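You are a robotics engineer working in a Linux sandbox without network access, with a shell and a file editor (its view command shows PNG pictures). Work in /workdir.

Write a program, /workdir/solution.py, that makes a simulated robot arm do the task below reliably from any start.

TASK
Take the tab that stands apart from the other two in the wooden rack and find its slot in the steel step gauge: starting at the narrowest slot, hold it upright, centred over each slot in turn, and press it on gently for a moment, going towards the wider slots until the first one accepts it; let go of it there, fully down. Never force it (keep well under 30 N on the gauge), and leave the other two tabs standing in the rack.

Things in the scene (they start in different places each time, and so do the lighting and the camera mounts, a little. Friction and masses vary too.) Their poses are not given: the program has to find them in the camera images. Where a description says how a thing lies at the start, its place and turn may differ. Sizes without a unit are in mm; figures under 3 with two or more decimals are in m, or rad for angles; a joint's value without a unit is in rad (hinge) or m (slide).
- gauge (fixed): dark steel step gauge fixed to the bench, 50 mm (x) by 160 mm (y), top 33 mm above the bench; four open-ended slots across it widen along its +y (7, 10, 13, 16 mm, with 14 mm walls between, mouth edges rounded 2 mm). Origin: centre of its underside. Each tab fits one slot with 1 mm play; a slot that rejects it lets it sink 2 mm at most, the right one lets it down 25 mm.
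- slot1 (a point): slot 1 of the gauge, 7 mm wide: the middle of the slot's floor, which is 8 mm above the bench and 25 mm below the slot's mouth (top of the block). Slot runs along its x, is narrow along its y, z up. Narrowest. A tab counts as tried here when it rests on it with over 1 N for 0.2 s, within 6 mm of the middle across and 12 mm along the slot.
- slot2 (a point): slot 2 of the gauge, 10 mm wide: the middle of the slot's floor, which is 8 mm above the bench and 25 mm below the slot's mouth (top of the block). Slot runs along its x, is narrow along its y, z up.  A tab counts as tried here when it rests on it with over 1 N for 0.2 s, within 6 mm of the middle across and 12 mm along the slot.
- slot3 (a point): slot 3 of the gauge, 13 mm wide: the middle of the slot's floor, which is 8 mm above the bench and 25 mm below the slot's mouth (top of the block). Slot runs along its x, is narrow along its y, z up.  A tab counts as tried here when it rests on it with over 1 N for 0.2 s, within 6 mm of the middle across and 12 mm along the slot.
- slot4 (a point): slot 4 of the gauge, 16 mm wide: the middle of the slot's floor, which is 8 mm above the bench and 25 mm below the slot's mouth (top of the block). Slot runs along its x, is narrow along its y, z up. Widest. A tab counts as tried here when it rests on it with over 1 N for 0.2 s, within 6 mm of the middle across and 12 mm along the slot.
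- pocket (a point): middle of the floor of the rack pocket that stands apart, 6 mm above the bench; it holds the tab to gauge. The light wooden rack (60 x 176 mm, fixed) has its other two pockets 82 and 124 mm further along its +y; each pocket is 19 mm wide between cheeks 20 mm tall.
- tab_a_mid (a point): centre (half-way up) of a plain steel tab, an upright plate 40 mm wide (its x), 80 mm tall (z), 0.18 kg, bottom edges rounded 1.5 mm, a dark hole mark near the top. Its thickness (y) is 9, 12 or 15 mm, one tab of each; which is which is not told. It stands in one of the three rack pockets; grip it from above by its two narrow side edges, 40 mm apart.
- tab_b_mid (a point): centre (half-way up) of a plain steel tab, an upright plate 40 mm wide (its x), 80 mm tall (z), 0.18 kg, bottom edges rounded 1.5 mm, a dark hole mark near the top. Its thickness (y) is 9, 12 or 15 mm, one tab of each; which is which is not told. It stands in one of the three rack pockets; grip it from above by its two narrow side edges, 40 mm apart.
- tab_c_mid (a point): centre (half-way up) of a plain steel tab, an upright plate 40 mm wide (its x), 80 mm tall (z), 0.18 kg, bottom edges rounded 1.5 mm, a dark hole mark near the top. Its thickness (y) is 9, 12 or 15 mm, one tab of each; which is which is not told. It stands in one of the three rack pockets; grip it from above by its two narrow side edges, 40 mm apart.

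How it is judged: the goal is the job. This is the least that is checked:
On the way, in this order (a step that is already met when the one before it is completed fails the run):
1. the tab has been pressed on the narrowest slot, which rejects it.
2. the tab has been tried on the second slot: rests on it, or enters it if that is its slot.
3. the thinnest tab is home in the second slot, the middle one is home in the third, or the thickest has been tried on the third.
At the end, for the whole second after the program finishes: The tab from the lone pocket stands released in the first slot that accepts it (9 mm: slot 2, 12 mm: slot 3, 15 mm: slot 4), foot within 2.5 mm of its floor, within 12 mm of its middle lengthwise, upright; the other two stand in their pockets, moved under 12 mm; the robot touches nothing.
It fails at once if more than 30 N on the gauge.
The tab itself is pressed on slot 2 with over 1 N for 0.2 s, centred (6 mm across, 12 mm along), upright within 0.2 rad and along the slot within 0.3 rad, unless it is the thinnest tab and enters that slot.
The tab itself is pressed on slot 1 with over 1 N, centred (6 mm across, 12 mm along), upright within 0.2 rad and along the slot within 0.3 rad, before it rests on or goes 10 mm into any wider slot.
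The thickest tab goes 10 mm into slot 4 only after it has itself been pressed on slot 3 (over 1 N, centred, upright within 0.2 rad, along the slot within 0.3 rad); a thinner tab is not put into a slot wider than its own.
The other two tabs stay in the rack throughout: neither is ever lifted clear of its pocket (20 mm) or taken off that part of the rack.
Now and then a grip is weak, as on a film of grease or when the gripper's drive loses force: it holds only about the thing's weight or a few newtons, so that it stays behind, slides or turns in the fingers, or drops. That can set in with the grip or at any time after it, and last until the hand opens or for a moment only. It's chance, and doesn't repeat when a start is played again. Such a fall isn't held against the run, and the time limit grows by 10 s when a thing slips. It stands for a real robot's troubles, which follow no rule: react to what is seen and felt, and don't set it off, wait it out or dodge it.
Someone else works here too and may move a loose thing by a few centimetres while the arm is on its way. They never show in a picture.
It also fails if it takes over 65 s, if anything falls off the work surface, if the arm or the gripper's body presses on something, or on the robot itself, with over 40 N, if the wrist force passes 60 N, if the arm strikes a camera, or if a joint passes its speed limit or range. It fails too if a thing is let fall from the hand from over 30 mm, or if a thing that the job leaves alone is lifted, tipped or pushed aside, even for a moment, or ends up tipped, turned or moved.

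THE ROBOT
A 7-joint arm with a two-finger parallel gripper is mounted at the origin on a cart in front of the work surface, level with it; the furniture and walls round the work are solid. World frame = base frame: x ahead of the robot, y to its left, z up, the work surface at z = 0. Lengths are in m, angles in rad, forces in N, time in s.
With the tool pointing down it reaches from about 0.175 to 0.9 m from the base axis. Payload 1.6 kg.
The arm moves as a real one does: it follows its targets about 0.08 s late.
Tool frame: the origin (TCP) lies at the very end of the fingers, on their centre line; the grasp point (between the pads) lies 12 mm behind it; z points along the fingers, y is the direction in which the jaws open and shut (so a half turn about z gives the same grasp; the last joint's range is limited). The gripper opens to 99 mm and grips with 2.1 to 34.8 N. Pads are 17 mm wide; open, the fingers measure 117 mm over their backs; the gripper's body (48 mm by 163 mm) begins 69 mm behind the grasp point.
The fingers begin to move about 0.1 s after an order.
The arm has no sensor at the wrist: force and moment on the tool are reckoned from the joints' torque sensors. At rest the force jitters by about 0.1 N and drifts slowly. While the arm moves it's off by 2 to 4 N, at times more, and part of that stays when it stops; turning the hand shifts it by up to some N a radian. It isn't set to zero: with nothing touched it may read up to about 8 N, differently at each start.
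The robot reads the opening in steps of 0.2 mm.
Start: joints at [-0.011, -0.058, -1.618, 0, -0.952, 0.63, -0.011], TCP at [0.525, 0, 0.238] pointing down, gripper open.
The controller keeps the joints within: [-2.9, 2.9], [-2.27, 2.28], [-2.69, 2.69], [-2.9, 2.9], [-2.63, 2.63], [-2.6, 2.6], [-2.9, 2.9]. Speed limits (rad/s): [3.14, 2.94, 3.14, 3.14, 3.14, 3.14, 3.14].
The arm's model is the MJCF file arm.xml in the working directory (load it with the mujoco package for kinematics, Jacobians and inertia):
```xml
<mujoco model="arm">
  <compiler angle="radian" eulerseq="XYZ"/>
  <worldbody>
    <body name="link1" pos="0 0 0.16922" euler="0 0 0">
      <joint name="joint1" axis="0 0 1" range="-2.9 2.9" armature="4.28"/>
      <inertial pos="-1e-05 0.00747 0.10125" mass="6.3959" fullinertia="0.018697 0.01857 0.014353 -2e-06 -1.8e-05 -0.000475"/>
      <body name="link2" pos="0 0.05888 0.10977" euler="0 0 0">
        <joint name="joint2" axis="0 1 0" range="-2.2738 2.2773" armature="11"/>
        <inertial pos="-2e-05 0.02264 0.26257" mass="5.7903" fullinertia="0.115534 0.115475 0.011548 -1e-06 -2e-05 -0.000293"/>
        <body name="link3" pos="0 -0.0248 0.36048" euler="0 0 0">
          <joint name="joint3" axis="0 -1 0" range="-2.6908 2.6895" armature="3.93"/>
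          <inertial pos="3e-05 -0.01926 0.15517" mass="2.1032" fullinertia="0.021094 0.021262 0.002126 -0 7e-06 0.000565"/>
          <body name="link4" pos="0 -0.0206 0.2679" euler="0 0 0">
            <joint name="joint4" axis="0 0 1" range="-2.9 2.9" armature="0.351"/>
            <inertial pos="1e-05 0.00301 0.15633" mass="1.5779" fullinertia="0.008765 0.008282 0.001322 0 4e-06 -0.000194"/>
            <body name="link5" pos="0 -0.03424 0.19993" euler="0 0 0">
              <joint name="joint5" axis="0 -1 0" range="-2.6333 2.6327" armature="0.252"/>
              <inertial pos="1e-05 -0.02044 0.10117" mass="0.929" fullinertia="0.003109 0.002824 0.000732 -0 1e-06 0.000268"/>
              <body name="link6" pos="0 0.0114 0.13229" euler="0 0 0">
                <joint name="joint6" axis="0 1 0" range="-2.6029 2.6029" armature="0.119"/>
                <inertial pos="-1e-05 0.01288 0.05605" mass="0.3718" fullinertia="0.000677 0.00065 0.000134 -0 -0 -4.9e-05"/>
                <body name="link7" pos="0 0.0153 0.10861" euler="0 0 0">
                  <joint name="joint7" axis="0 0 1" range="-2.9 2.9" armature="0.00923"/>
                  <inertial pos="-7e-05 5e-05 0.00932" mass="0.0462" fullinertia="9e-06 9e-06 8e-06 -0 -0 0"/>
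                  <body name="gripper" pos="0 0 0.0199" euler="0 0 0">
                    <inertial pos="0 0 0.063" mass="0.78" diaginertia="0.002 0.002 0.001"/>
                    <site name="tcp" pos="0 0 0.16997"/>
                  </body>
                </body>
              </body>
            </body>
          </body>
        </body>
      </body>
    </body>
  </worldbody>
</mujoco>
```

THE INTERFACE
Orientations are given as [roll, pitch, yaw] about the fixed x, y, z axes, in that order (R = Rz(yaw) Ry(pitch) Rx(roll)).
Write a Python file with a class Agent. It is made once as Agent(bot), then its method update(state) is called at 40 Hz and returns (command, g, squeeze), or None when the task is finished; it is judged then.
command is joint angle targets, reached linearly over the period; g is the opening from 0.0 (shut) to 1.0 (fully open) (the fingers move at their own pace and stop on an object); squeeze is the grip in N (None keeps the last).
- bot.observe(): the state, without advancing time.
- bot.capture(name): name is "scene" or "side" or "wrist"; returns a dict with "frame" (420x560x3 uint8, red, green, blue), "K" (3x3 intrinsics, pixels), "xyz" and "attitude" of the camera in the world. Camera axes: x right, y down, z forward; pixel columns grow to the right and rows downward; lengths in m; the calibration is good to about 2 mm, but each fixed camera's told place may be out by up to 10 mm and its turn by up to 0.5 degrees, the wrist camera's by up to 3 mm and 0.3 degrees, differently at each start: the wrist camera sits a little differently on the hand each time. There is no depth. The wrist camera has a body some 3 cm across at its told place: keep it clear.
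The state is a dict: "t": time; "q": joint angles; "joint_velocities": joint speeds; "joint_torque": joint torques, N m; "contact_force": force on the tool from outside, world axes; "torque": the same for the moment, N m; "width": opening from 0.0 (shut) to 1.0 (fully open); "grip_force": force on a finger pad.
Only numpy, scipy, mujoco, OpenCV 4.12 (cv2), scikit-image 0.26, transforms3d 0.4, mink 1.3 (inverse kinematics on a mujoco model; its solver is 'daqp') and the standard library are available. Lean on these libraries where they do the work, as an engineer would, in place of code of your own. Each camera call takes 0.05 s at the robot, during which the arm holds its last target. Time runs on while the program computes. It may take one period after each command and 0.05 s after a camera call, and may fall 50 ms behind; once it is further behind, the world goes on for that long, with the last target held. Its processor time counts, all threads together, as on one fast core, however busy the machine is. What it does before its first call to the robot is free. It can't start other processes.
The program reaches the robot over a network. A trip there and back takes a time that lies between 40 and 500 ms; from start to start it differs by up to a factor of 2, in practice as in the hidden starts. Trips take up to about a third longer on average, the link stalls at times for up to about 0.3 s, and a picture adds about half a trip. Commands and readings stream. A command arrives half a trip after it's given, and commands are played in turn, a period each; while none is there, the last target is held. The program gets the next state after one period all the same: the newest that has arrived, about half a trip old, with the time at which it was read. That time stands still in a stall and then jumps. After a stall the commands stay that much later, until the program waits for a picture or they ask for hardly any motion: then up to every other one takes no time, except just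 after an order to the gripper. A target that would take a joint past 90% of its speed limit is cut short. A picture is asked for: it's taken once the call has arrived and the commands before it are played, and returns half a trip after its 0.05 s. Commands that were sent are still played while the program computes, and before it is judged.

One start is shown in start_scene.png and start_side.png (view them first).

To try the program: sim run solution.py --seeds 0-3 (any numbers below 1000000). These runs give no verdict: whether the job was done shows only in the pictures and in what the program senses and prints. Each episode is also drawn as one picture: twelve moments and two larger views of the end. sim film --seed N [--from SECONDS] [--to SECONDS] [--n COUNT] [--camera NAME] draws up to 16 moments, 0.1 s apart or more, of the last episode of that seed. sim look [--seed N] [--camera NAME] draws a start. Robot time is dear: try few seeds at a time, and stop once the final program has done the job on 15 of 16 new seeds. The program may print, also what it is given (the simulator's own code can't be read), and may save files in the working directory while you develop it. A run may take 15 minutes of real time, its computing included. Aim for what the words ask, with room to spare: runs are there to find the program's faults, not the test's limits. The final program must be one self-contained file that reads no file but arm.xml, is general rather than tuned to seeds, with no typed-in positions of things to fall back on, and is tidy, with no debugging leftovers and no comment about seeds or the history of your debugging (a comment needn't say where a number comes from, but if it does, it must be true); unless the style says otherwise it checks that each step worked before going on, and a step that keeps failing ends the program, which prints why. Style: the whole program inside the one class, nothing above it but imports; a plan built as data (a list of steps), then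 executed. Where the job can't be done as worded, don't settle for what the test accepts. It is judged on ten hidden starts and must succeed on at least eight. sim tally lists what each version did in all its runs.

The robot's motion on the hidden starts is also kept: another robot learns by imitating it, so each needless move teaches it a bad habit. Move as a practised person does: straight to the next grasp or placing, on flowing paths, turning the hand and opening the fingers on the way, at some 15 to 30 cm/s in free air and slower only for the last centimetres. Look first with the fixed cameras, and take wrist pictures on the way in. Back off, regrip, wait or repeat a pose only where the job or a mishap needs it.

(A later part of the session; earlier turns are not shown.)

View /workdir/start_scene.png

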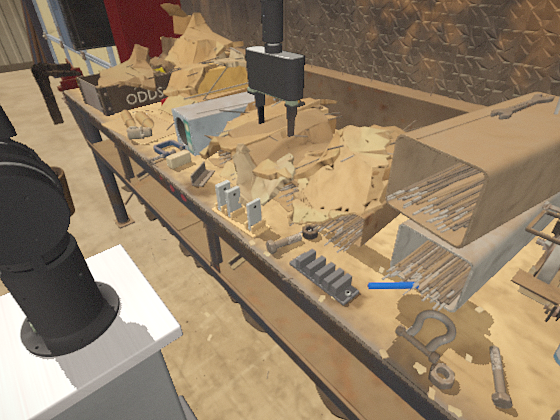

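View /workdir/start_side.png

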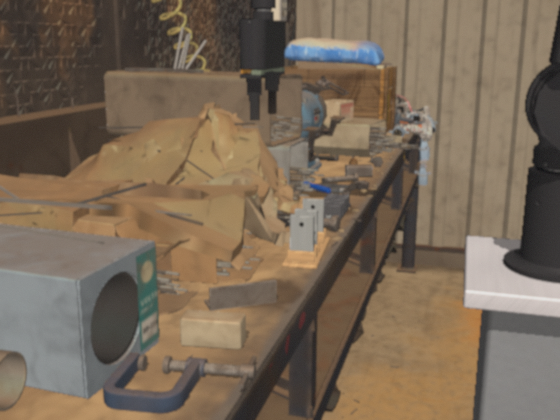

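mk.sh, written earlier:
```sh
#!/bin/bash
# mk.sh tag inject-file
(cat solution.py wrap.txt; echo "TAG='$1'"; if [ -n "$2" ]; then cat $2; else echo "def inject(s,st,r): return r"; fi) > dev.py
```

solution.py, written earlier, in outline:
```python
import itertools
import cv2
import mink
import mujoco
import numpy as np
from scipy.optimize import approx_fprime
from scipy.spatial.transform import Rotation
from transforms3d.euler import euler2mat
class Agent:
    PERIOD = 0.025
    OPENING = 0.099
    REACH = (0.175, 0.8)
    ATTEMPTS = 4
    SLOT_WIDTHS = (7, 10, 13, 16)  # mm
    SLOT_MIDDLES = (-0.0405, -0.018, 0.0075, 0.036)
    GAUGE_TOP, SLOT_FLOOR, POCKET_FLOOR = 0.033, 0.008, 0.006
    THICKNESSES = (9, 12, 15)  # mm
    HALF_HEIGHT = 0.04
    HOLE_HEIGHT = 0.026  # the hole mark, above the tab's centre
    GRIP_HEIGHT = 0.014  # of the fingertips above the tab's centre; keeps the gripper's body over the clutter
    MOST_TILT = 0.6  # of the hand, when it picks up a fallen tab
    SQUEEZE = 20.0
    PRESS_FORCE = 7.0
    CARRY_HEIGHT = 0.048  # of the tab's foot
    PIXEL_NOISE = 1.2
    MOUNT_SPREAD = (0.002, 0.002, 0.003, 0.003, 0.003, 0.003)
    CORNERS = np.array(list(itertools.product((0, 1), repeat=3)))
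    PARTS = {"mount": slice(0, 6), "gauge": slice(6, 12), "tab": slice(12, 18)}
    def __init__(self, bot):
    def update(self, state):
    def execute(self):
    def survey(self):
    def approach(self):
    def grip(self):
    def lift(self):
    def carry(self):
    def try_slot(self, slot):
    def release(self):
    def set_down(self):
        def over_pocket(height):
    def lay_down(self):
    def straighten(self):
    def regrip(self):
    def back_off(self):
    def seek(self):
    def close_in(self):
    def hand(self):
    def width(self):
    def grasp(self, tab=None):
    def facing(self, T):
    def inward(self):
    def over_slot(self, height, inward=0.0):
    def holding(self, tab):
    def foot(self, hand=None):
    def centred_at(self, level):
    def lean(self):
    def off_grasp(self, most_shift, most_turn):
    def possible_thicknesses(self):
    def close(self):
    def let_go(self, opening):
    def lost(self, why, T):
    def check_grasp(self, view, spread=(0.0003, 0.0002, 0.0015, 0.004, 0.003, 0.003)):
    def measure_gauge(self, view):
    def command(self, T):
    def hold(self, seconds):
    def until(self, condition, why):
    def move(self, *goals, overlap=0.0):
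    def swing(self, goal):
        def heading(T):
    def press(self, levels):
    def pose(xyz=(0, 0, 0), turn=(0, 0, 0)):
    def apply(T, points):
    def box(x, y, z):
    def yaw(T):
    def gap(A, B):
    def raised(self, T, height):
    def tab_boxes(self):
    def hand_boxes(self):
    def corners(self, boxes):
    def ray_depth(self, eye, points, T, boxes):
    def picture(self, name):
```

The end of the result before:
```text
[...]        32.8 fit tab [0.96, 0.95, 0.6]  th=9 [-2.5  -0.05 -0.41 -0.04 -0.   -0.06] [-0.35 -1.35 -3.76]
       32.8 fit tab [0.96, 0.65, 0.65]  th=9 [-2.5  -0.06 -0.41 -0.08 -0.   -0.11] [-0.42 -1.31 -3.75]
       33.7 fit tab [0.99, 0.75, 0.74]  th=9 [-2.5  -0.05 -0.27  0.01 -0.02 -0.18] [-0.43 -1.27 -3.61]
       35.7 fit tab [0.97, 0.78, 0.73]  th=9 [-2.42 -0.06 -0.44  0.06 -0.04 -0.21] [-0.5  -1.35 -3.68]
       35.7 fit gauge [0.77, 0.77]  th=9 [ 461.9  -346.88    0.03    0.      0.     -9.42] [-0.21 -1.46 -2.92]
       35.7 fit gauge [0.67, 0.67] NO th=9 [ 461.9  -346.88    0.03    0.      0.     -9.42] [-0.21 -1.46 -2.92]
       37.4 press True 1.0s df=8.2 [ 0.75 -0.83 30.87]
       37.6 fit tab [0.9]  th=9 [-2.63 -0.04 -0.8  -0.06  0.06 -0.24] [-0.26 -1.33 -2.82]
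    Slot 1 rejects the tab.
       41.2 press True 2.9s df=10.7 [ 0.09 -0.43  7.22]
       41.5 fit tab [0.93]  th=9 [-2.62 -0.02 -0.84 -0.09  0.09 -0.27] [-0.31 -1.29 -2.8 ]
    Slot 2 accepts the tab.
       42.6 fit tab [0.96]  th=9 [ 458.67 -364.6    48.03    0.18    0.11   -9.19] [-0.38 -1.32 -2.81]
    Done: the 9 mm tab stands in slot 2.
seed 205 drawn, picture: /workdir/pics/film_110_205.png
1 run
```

```bash
cd /workdir && sed -i 's/"""Lay the tab across its pocket.s cheeks, top to the side, where the hand has room to tilt."""/"""Lay the tab across its pocket, its top sideways and away from the others, so that the hand can tilt."""/' solution.py && awk 'length>120' solution.py; python -m pyflakes solution.py 2>&1 | head; for f in $(grep -oP 'def \K\w+' solution.py); do [ $(grep -c "\b$f\b" solution.py) -lt 2 ] && echo unused $f; done; grep -n -i 'seed\|debug' solution.py; sim run solution.py --seeds 400-407
```

```text
unused __init__
seed 400: ran (17.2 s, 0.91 s of it while the program computed)
  peaks (forces smoothed over 0.04 s; joint_speed as a share of its limit): {'wrist_N': 8.1, 'joint_speed': 0.66}
  printed:
    Slot 1 rejects the tab.
    Slot 2 rejects the tab.
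    Slot 3 accepts the tab.
    Done: the 12 mm tab stands in slot 3.
seed 401: ran (15.64 s, 0.53 s of it while the program computed)
  peaks (forces smoothed over 0.04 s; joint_speed as a share of its limit): {'wrist_N': 8.36, 'joint_speed': 0.64}
  printed:
    The grip is weak: taking the tab afresh.
    Slot 1 rejects the tab.
    Slot 2 accepts the tab.
    Done: the 9 mm tab stands in slot 2.
seed 402: ran (16.59 s, 0.72 s of it while the program computed)
  peaks (forces smoothed over 0.04 s; joint_speed as a share of its limit): {'wrist_N': 8.02, 'joint_speed': 0.68}
  printed:
    Slot 1 rejects the tab.
    Slot 2 rejects the tab.
    Slot 3 accepts the tab.
    Done: the 12 mm tab stands in slot 3.
seed 403: ran (16.45 s, 0.62 s of it while the program computed)
  peaks (forces smoothed over 0.04 s; joint_speed as a share of its limit): {'wrist_N': 7.39, 'joint_speed': 0.66}
  printed:
    Slot 1 rejects the tab.
    Slot 2 rejects the tab.
    Slot 3 accepts the tab.
    Done: the 12 mm tab stands in slot 3.
seed 404: ran (21.08 s, 0.89 s of it while the program computed)
  peaks (forces smoothed over 0.04 s; joint_speed as a share of its limit): {'wrist_N': 8.15, 'joint_speed': 0.65}
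  printed:
    4.5 s, lift: the tab has slipped in the fingers
    Slot 1 rejects the tab.
    Slot 2 rejects the tab.
    Slot 3 rejects the tab.
    Slot 4 accepts the tab.
    Done: the 15 mm tab stands in slot 4.
seed 405: ran (19.23 s, 0.98 s of it while the program computed)
  peaks (forces smoothed over 0.04 s; joint_speed as a share of its limit): {'wrist_N': 10.62, 'joint_speed': 0.67}
  printed:
    Slot 1 rejects the tab.
    Slot 2 rejects the tab.
    Slot 3 rejects the tab.
    Slot 4 accepts the tab.
    Done: the 15 mm tab stands in slot 4.
seed 406: ran (24.08 s, 1.25 s of it while the program computed)
  peaks (forces smoothed over 0.04 s; joint_speed as a share of its limit): {'wrist_N': 12.83, 'joint_speed': 0.72}
  printed:
    4.8 s, lift: the tab has slipped in the fingers
    The grip is weak: taking the tab afresh.
    14.1 s, try_slot: the fingers closed on nothing
    20.8 s, lift: the tab sits askew in the fingers
    22.7 s, set_down: the pose is out of the arm's reach
    Giving up: the pose is out of the arm's reach.
seed 407: ran (16.19 s, 0.78 s of it while the program computed)
  peaks (forces smoothed over 0.04 s; joint_speed as a share of its limit): {'wrist_N': 8.85, 'joint_speed': 0.59}
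  printed:
    Slot 1 rejects the tab.
    Slot 2 rejects the tab.
    Slot 3 accepts the tab.
    Done: the 12 mm tab stands in slot 3.
seed 400 drawn, picture: /workdir/pics/film_118_400.png
seed 401 drawn, picture: /workdir/pics/film_118_401.png
seed 402 drawn, picture: /workdir/pics/film_118_402.png
seed 403 drawn, picture: /workdir/pics/film_118_403.png
seed 404 drawn, picture: /workdir/pics/film_118_404.png
seed 405 drawn, picture: /workdir/pics/film_118_405.png
seed 406 drawn, picture: /workdir/pics/film_118_406.png
seed 407 drawn, picture: /workdir/pics/film_118_407.png
8 run
```

View /workdir/pics/film_118_406.png

```bash
cd /workdir && sim film --seed 406 --from 9.5 --to 14.5 --n 16 --camera wrist;  sim film --seed 406 --from 3.3 --to 8 --n 16 --camera wrist
```

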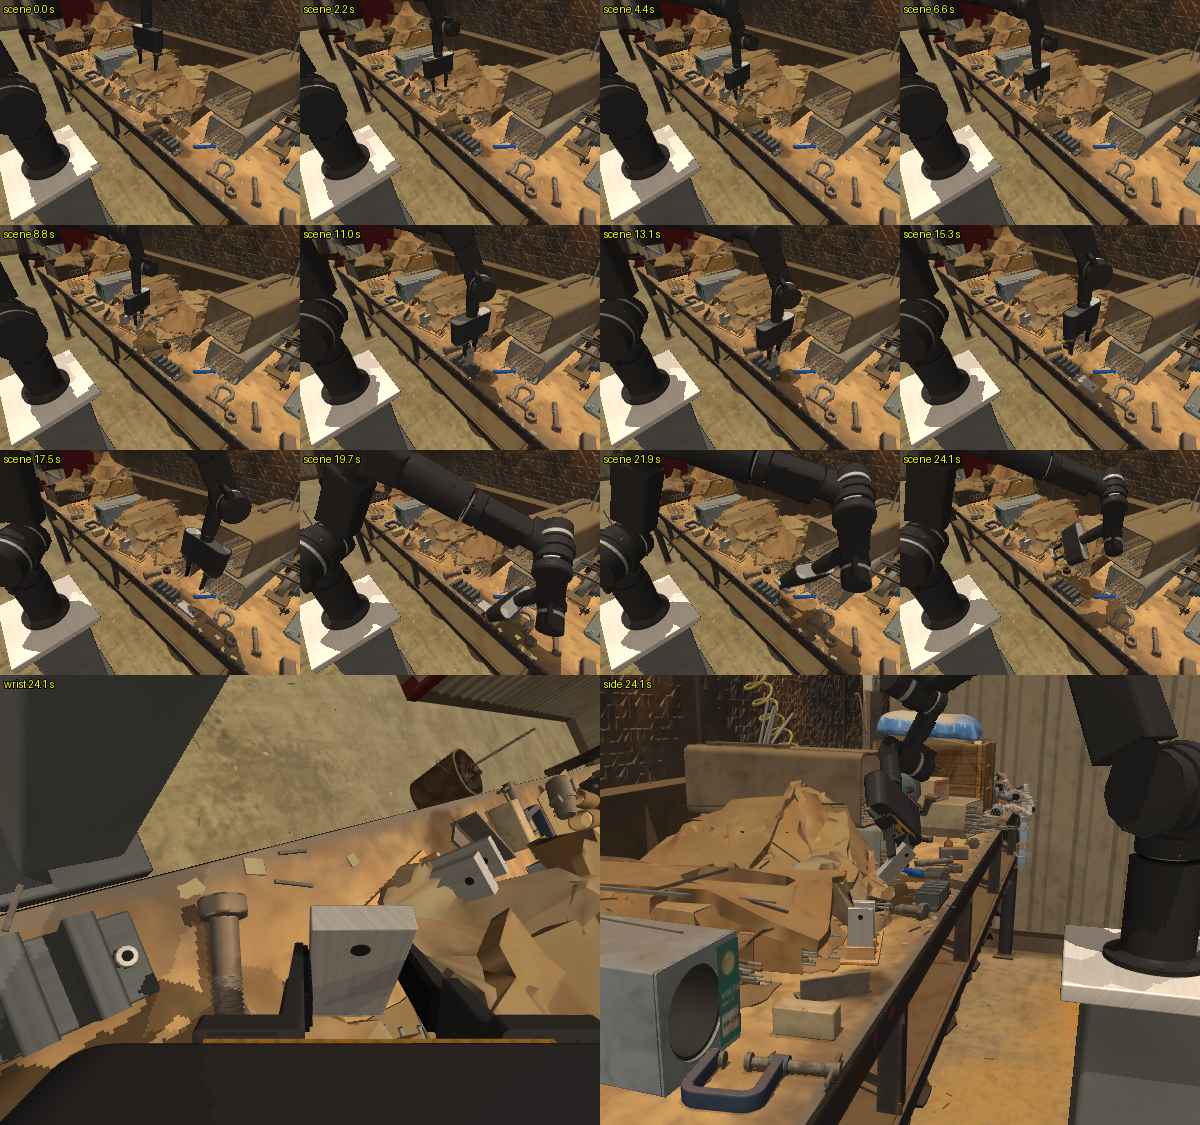

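```text
picture: /workdir/pics/part_8_406.png
picture: /workdir/pics/part_9_406.png
```

View /workdir/pics/part_8_406.png

View /workdir/pics/part_9_406.png

```bash
cd /workdir && ./mk.sh n; sim run dev.py --seeds 406,404,401
```

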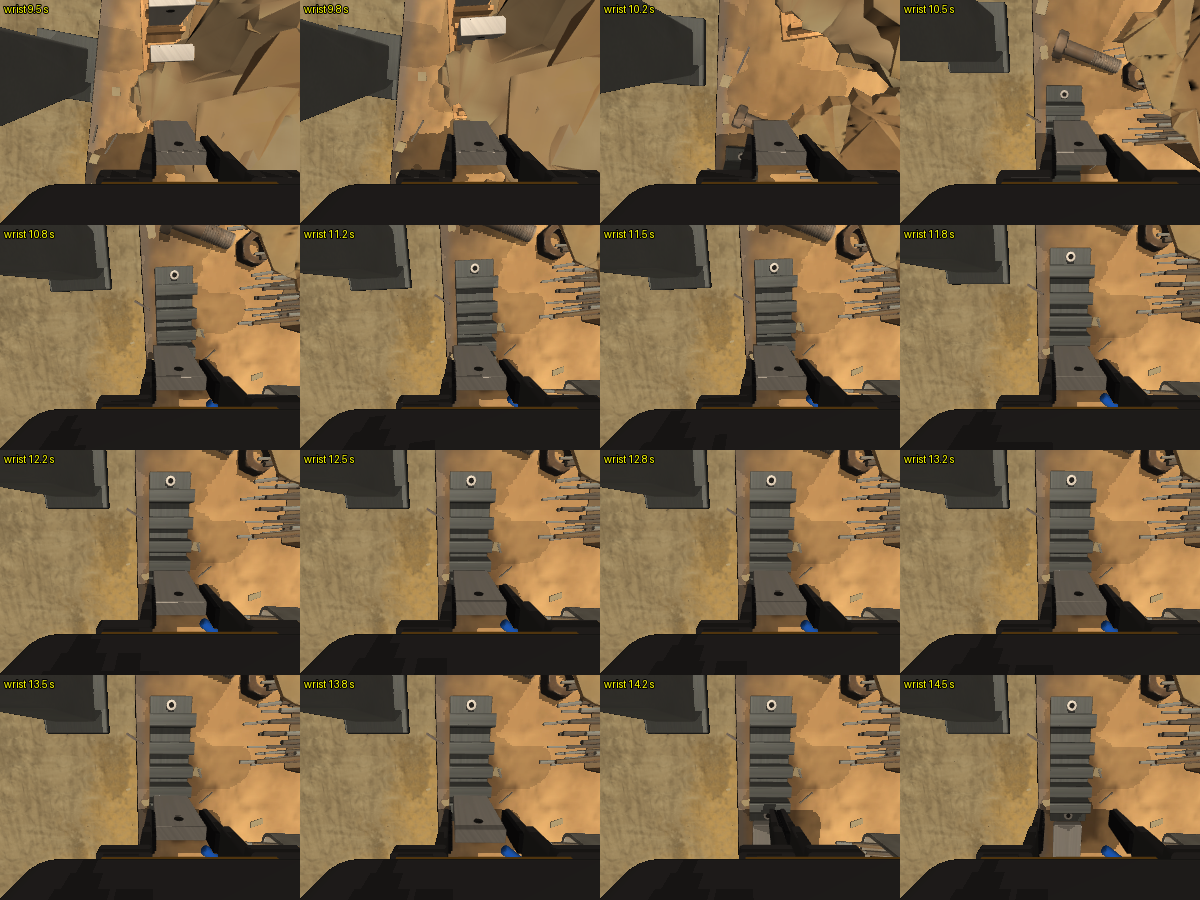

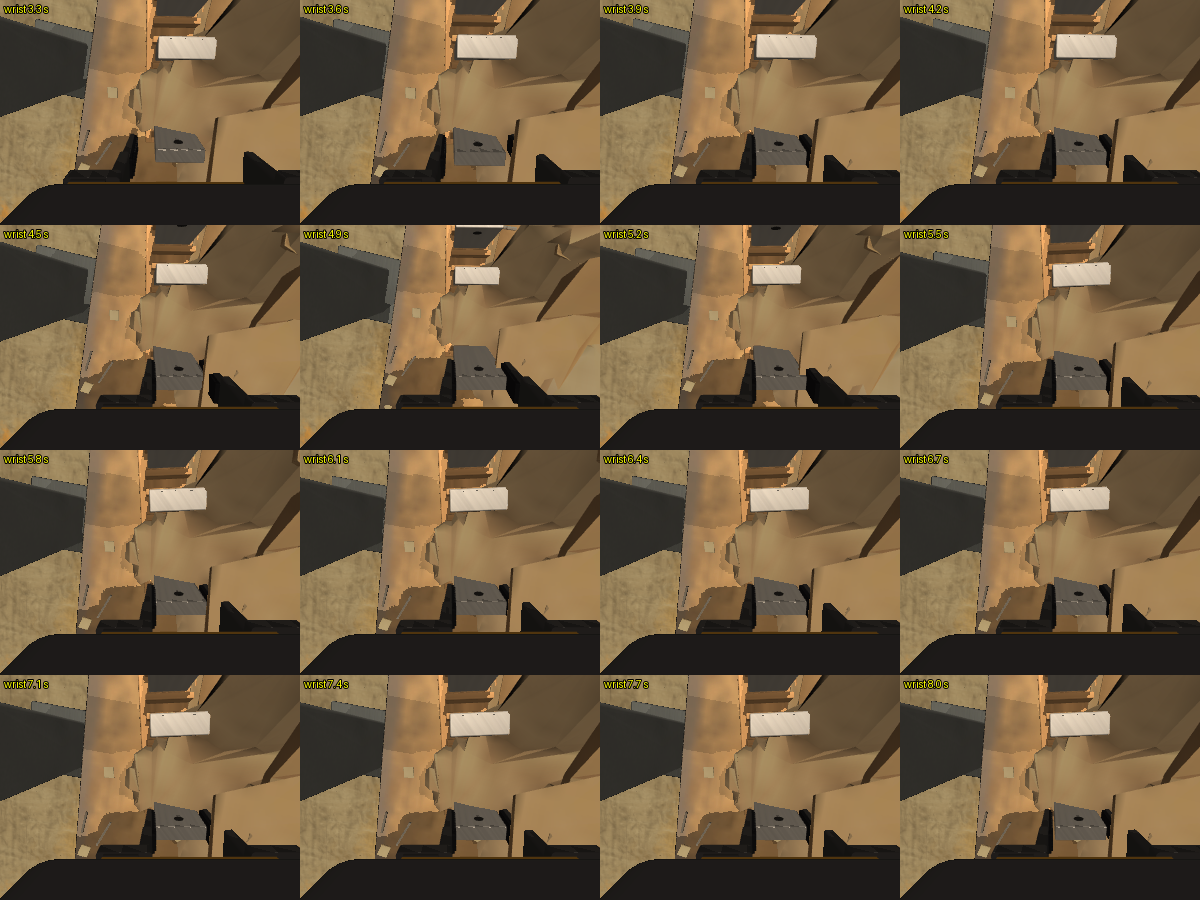

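```text
seed 406: ran (16.71 s, 1.03 s of it while the program computed)
  peaks (forces smoothed over 0.04 s; joint_speed as a share of its limit): {'wrist_N': 9.12, 'joint_speed': 0.63}
  printed:
       2.7 fit tab [0.5, 0.62, 0.35]  th=12 [490.44  34.04  46.    -0.     0.01  10.53] [ 0.07  0.38 -3.91]
       4.0 fit tab [0.56, 0.79, 0.68]  th=12 [ 0.03 -0.34 -0.39  0.01  0.07  0.04] [-1.32 -0.32 -4.37]
       4.0 fit tab [0.59, 0.79, 0.54]  th=12 [ 0.03 -0.37 -0.4   0.01  0.13  0.09] [-1.43 -0.4  -4.53]
       4.0 fit tab [0.62, 0.61, 0.6, 0.61, 0.62] NO th=12 [ 0.03 -0.37 -0.4   0.01  0.13  0.09] [-1.43 -0.4  -4.53]
       5.0 fit tab [0.65, 0.84, 0.62]  th=12 [-0.04 -0.37 -0.39  0.12  0.24  0.12] [-1.56 -0.5  -4.44]
       5.0 fit tab [0.79, 0.85, 0.86, 0.86, 0.88] NO th=12 [-0.04 -0.37 -0.39  0.12  0.24  0.12] [-1.56 -0.5  -4.44]
       6.9 fit tab [0.71, 0.92, 0.69]  th=12 [ 0.   -0.35 -0.63  0.24  0.29  0.13] [-1.64 -0.61 -4.44]
       6.9 fit gauge [0.87, 0.79]  th=12 [ 422.53 -233.41    0.03    0.      0.     -0.58] [-1.54 -0.74 -3.85]
       6.9 fit gauge [0.58, 0.62] NO th=12 [ 422.53 -233.41    0.03    0.      0.     -0.58] [-1.54 -0.74 -3.85]
       8.5 press True 0.9s df=9.9 [ 0.15 -0.26 32.04]
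       8.7 fit tab [0.87]  th=12 [ 0.01 -0.36 -1.08  0.18  0.31  0.13] [-1.56 -0.73 -3.85]
    Slot 1 rejects the tab.
       10.5 press True 1.0s df=7.5 [ 0.86 -0.78 30.92]
       10.7 fit tab [0.88]  th=12 [ 0.03 -0.42 -1.17  0.19  0.36  0.13] [-1.65 -0.81 -3.91]
    Slot 2 rejects the tab.
       14.2 press True 2.7s df=11.7 [ 0.1  -0.38  7.  ]
       14.3 fit tab [0.96]  th=12 [ 0.01 -0.42 -1.3   0.14  0.42  0.16] [-1.68 -0.79 -3.92]
    Slot 3 accepts the tab.
       15.4 fit tab [0.94]  th=12 [ 422.57 -225.9    47.73   -0.01    0.04   -0.66] [-1.7  -0.8  -3.96]
    Done: the 12 mm tab stands in slot 3.
seed 404: ran (17.42 s, 0.62 s of it while the program computed)
  peaks (forces smoothed over 0.04 s; joint_speed as a share of its limit): {'wrist_N': 20.3, 'joint_speed': 0.65}
  printed:
       2.4 fit tab [0.48, 0.66, 0.8]  th=15 [448.88  13.87  46.    -0.06   0.01   4.36] [-0.18 -0.02 -2.69]
       3.7 fit tab [0.64, 0.94, 0.77]  th=15 [ 0.05 -0.21 -0.39  0.01  0.06 -0.01] [-2.36 -0.65 -2.65]
       3.7 fit tab [0.66, 0.69, 0.94]  th=15 [ 0.04 -0.21 -0.39  0.01  0.11 -0.02] [-2.46 -0.66 -2.65]
       4.5 fit tab [0.74, 0.75, 0.93]  th=15 [-0.07 -0.19 -0.15  0.22  0.2  -0.05] [-2.61 -0.65 -2.31]
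       6.1 fit tab [0.74, 0.75, 0.91]  th=15 [-0.07 -0.16 -0.23  0.37  0.26 -0.07] [-2.73 -0.76 -2.23]
       6.1 fit gauge [0.82, 0.82]  th=15 [ 503.7  -236.      0.03    0.      0.      1.3 ] [-2.7  -1.   -1.79]
       6.1 fit gauge [0.64, 0.65] NO th=15 [ 503.7  -236.      0.03    0.      0.      1.3 ] [-2.7  -1.   -1.79]
       7.6 press True 0.8s df=6.2 [ 0.24 -0.31 32.48]
       7.8 fit tab [0.9]  th=15 [-0.04 -0.19 -0.57  0.33  0.29 -0.1 ] [-2.77 -1.03 -1.8 ]
    Slot 1 rejects the tab.
       9.4 press True 0.9s df=9.2 [ 0.83 -0.65 32.28]
       9.6 fit tab [0.92]  th=15 [-0.05 -0.23 -0.72  0.28  0.34 -0.12] [-2.84 -1.03 -1.81]
    Slot 2 rejects the tab.
       11.3 press True 0.9s df=9.1 [ 0.61 -0.68 31.18]
       11.4 fit tab [0.93]  th=15 [-0.06 -0.26 -0.67  0.22  0.37 -0.12] [-2.86 -1.01 -1.83]
    Slot 3 rejects the tab.
       14.9 press True 2.7s df=11.1 [ 0.76 -0.51 11.82]
       15.1 fit tab [0.93]  th=15 [-0.24 -0.21 -4.15  0.14  0.39 -0.14] [-2.88 -0.93 -1.94]
    Slot 4 accepts the tab.
       16.1 fit tab [0.88]  th=15 [ 503.96 -200.31   48.08    0.41   -0.02    1.34] [-2.87 -0.93 -1.95]
    Done: the 15 mm tab stands in slot 4.
seed 401: ran (14.11 s, 0.66 s of it while the program computed)
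  peaks (forces smoothed over 0.04 s; joint_speed as a share of its limit): {'wrist_N': 5.44, 'joint_speed': 0.64}
  printed:
       2.4 fit tab [0.91, 0.51, 0.4]  th=9 [453.34  20.46  46.     0.01   0.04  -1.3 ] [-0.18 -0.19 -2.89]
       3.8 fit tab [0.98, 0.94, 0.66]  th=9 [-2.47 -0.1  -0.45  0.07  0.04 -0.  ] [-1.52 -0.67 -1.55]
       3.8 fit tab [0.98, 0.68, 0.67]  th=9 [-2.47 -0.1  -0.45  0.12  0.07 -0.01] [-1.61 -0.72 -1.59]
       4.6 fit tab [0.97, 0.77, 0.73]  th=9 [-2.39 -0.1  -0.64  0.21  0.05 -0.02] [-1.7  -0.91 -1.73]
       6.2 fit tab [0.97, 0.75, 0.74]  th=9 [-2.4  -0.11 -0.77  0.25  0.06 -0.03] [-1.76 -0.98 -1.78]
       6.2 fit gauge [0.93, 0.91]  th=9 [ 467.21 -201.24    0.03    0.      0.     10.02] [-1.57 -1.08 -0.92]
       6.2 fit gauge [0.68, 0.68] NO th=9 [ 467.21 -201.24    0.03    0.      0.     10.02] [-1.57 -1.08 -0.92]
       7.8 press True 1.0s df=5.1 [ 0.47 -0.55 30.58]
       8.0 fit tab [0.98]  th=9 [-2.41 -0.12 -1.07  0.23  0.1   0.  ] [-1.57 -1.09 -0.9 ]
    Slot 1 rejects the tab.
       11.5 press True 2.8s df=7.7 [ 0.35 -0.28  6.59]
       11.7 fit tab [0.99]  th=9 [-2.46 -0.14 -0.6   0.24  0.15  0.03] [-1.62 -1.14 -0.89]
    Slot 2 accepts the tab.
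       12.8 fit tab [0.96]  th=9 [ 470.61 -219.01   47.65   -0.11    0.02   10.09] [-1.66 -1.16 -0.96]
    Done: the 9 mm tab stands in slot 2.
seed 401 drawn, picture: /workdir/pics/film_121_401.png
seed 404 drawn, picture: /workdir/pics/film_121_404.png
seed 406 drawn, picture: /workdir/pics/film_121_406.png
3 run
```

```bash
cd /workdir && cat util.py; ls -t data/r*.pkl | head -20; ls data/r*.pkl | wc -l; ls old | wc -l
```

```text
import numpy as np, cv2, pickle, glob, mujoco
from transforms3d.euler import euler2mat
def load(pat='data/s*.pkl'): return [pickle.load(open(f,'rb')) for f in sorted(glob.glob(pat))]
def proj(c,P):
    R=euler2mat(*c['attitude']); p=(np.atleast_2d(P)-c['xyz'])@R; u=p@np.array(c['K']).T; return u[:,:2]/u[:,2:]
def back(c,uv,z):
    R=euler2mat(*c['attitude']); d=R@np.linalg.solve(c['K'],[*uv,1]); return c['xyz']+d*(z-c['xyz'][2])/d[2]
def save(n,im): cv2.imwrite(n,im[...,::-1])
np.set_printoptions(precision=2,suppress=True,linewidth=170)
class Bot:
    def capture(s,n): return s.c
    def observe(s): return s.st
def view(A,name,c,st): A.bot.c=c;A.bot.st=st; return A.picture(name)
def draw(A,v,names,z=3,crop=(200,440,0,340)):
    im=cv2.resize((255*(v['image']/255)**.7).astype(np.uint8),None,fx=z,fy=z,interpolation=cv2.INTER_LINEAR)
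    for n in names:
        P,px,nr,w,_=A.find_edges(v,n,2.5); m=A.project(v,A.apply(A.placed(n,v),P))
        for a,b,k in zip(m,px,w):
            cv2.circle(im,tuple(((a+.5)*z).astype(int)),1,(255,0,0),-1)
            if k>.25: cv2.circle(im,tuple(((b+.5)*z).astype(int)),1,(0,255,0),-1)
    return im[crop[2]*z:crop[3]*z,crop[0]*z:crop[1]*z]
def pv(T): return np.r_[1e3*T[:3,3],np.degrees(cv2.Rodrigues(T[:3,:3])[0].ravel())]
def agent(r):
    import solution
    A=solution.Agent(None);A.belief=dict(r['belief']);A.held=r['held'];A.thickness=r['th'];A.rack=r['rack'];return A
def f32(v): return {**v,'image':v['image'].astype(np.float32),'steel':v['steel'].astype(np.float32)}
data/r1799219682.967_n.pkl
data/r1799219680.877_n.pkl
data/r1799219675.116_n.pkl
data/r1799219482.097_drop.pkl
data/r1799219350.653_drop.pkl
data/r1799219079.478_drop.pkl
data/r1799218994.252_stay.pkl
data/r1799218945.313_few.pkl
data/r1799218896.281_n.pkl
data/r1799218865.453_n.pkl
data/r1799218762.305_n.pkl
data/r1799218759.429_n.pkl
data/r1799218756.354_n.pkl
data/r1799218754.562_n.pkl
14
41
```

```bash
cd /workdir && cat > w.py <<'E'
from util import *
import solution,sys
ims=[]
for f in sorted(glob.glob('data/r*_n.pkl'))+sorted(glob.glob('old/*_n.pkl')):
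    try: rec,log=pickle.load(open(f,'rb'))
    except Exception as e: continue
    seen=set()
    out=[]
    for r in rec:
        if r.get('view') is None or not r['held'] or r['name']!='tab' or r['t'] in seen: continue
        seen.add(r['t'])
        last=[x for x in rec if x['t']==r['t'] and x['name']=='tab'][-1]
        v=f32(r['view']); A=agent(last); A.covariance=last['pre'][1]; A.gauge_measured=True
        T0=A.belief['tab']; b=dict(A.belief)
        q0=A.best_fit(v,[(T0,A.thickness)],(0.0003, 0.0002, 0.0015, 0.004, 0.003, 0.003),0)
        res=[]
        for s in range(3):
            A.belief=dict(b);A.covariance=last['pre'][1]
            sp=[0.0002, 0.001, 0.001, 0.03, 0.003, 0.003]
            o=A.hunt(v,v['hand']@A.slipped_poses(),sp)
            q=A.best_fit(v,[(np.linalg.inv(v['hand'])@T,t) for T,t in o],sp,0)
            sh,tu=A.gap(T0,A.belief['tab']); res.append((q,sh,tu))
        bad=[x for x in res if x[1]>.002 or x[2]>.04]
        out.append(f"{q0:.2f}"+(" !(%.2f %.1fmm %.2f)"%(max(bad)[0],1e3*max(bad)[1],max(bad)[2]) if bad else ''))
    print(f[-16:],A.thickness,' | '.join(out))
E
python w.py
```

```text
218754.562_n.pkl 9 0.87 | 0.94 | 0.93 | 0.94 | 0.96 !(0.64 5.9mm 0.10)
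218756.354_n.pkl 9 0.99 | 0.99 | 0.98 | 0.95 | 0.98 !(0.73 5.3mm 0.10)
218759.429_n.pkl 15 0.94 | 0.98 | 0.97 | 0.95 | 0.95 | 0.73 | 0.75 !(0.68 5.1mm 0.07)
218762.305_n.pkl 12 0.70 | 0.93 | 0.84 !(0.87 2.1mm 0.01) | 0.81 | 0.89 | 0.89 !(0.86 2.1mm 0.01) | 0.87
218865.453_n.pkl 12 0.72 | 0.95 | 0.87 | 0.89 | 0.88 | 0.92 !(0.88 21.6mm 0.48)
218896.281_n.pkl 9 0.72 | 0.97 | 0.91 | 0.97 | 0.98 !(0.90 2.9mm 0.07)
219675.116_n.pkl 9 0.98 | 0.97 | 0.96 | 0.98 | 0.99 !(0.86 2.5mm 0.07)
219680.877_n.pkl 15 0.95 | 0.93 | 0.92 | 0.90 | 0.93 | 0.92 | 0.93 !(0.88 1.5mm 0.04)
219682.967_n.pkl 12 0.80 !(0.64 4.6mm 0.13) | 0.85 | 0.93 | 0.88 | 0.88 | 0.99 !(0.79 3.2mm 0.08)
215986.929_n.pkl 12 0.91 | 0.94 | 0.98 | 0.98 | 0.99 !(0.90 1.8mm 0.05)
215987.033_n.pkl 12 0.99 | 0.98 | 0.99 | 0.98 | 1.00 !(0.87 4.4mm 0.10)
215987.901_n.pkl 12 0.87 | 0.97 | 0.96 | 0.96 | 0.98 | 0.97 | 0.98 | 0.98
215993.611_n.pkl 9 0.95 | 0.96 | 0.94 | 0.95 | 0.97 | 0.98 | 0.99
216151.492_n.pkl 12 0.92 | 0.96 | 0.97 | 0.97 | 0.97
216154.057_n.pkl 15 0.96 | 0.97 | 0.96 | 0.97 | 0.95 | 0.93 !(0.78 4.6mm 0.11)
216155.320_n.pkl 15 0.93 | 0.97 | 0.98 | 0.98 | 0.99 | 1.00
216161.784_n.pkl 12 0.77 !(0.87 8.3mm 0.02) | 0.81 !(0.60 12.6mm 0.04) | 0.76 !(0.75 13.2mm 0.01) | 0.81 !(0.77 9.4mm 0.01) | 0.87 !(0.96 11.1mm 0.03) | 0.90 !(0.97 11.7mm 0.03) | 0.87 !(0.97 10.6mm 0.04) | 0.89 !(0.93 11.3mm 0.04)
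216187.022_n.pkl 12 0.91 | 0.98 | 0.98 | 0.98 | 0.96 !(0.84 2.2mm 0.06)
216191.134_n.pkl 15 0.97 | 0.95 | 0.97 | 0.97 | 0.93 | 0.89 !(0.81 6.2mm 0.08)
216342.546_n.pkl 12 0.98 | 1.00 | 0.99 | 1.00 | 0.97 !(0.81 2.6mm 0.06)
216344.809_n.pkl 9 0.99 | 0.97 | 0.94 | 0.94 !(0.60 4.3mm 0.10)
216349.515_n.pkl 12 0.99 | 0.98 | 0.98 | 0.99 | 0.99 !(0.73 4.6mm 0.07)
216352.182_n.pkl 12 0.98 | 0.92 | 0.96 | 0.97 | 1.00 !(0.89 2.3mm 0.05)
216376.482_n.pkl 9 0.99 | 0.97 | 0.98 | 0.99 !(0.84 5.3mm 0.09)
216387.781_n.pkl 12 0.97 | 0.98 | 0.99 | 0.94 !(1.00 2.4mm 0.01) | 0.90 | 0.88 !(0.88 3.1mm 0.09)
218321.790_n.pkl 15 0.98 | 0.95 | 0.95 | 0.95 | 0.96
218329.612_n.pkl 12 0.95 | 0.91 !(0.89 2.0mm 0.00) | 0.85 | 0.92 !(0.82 4.7mm 0.09) | 0.89 | 0.86 | 0.88
218414.107_n.pkl 9 0.99 | 0.86 | 0.80 !(0.83 2.1mm 0.01) | 0.84 !(0.84 2.6mm 0.01) | 0.89 !(0.89 2.6mm 0.02) | 0.86 !(0.91 2.6mm 0.01)
```

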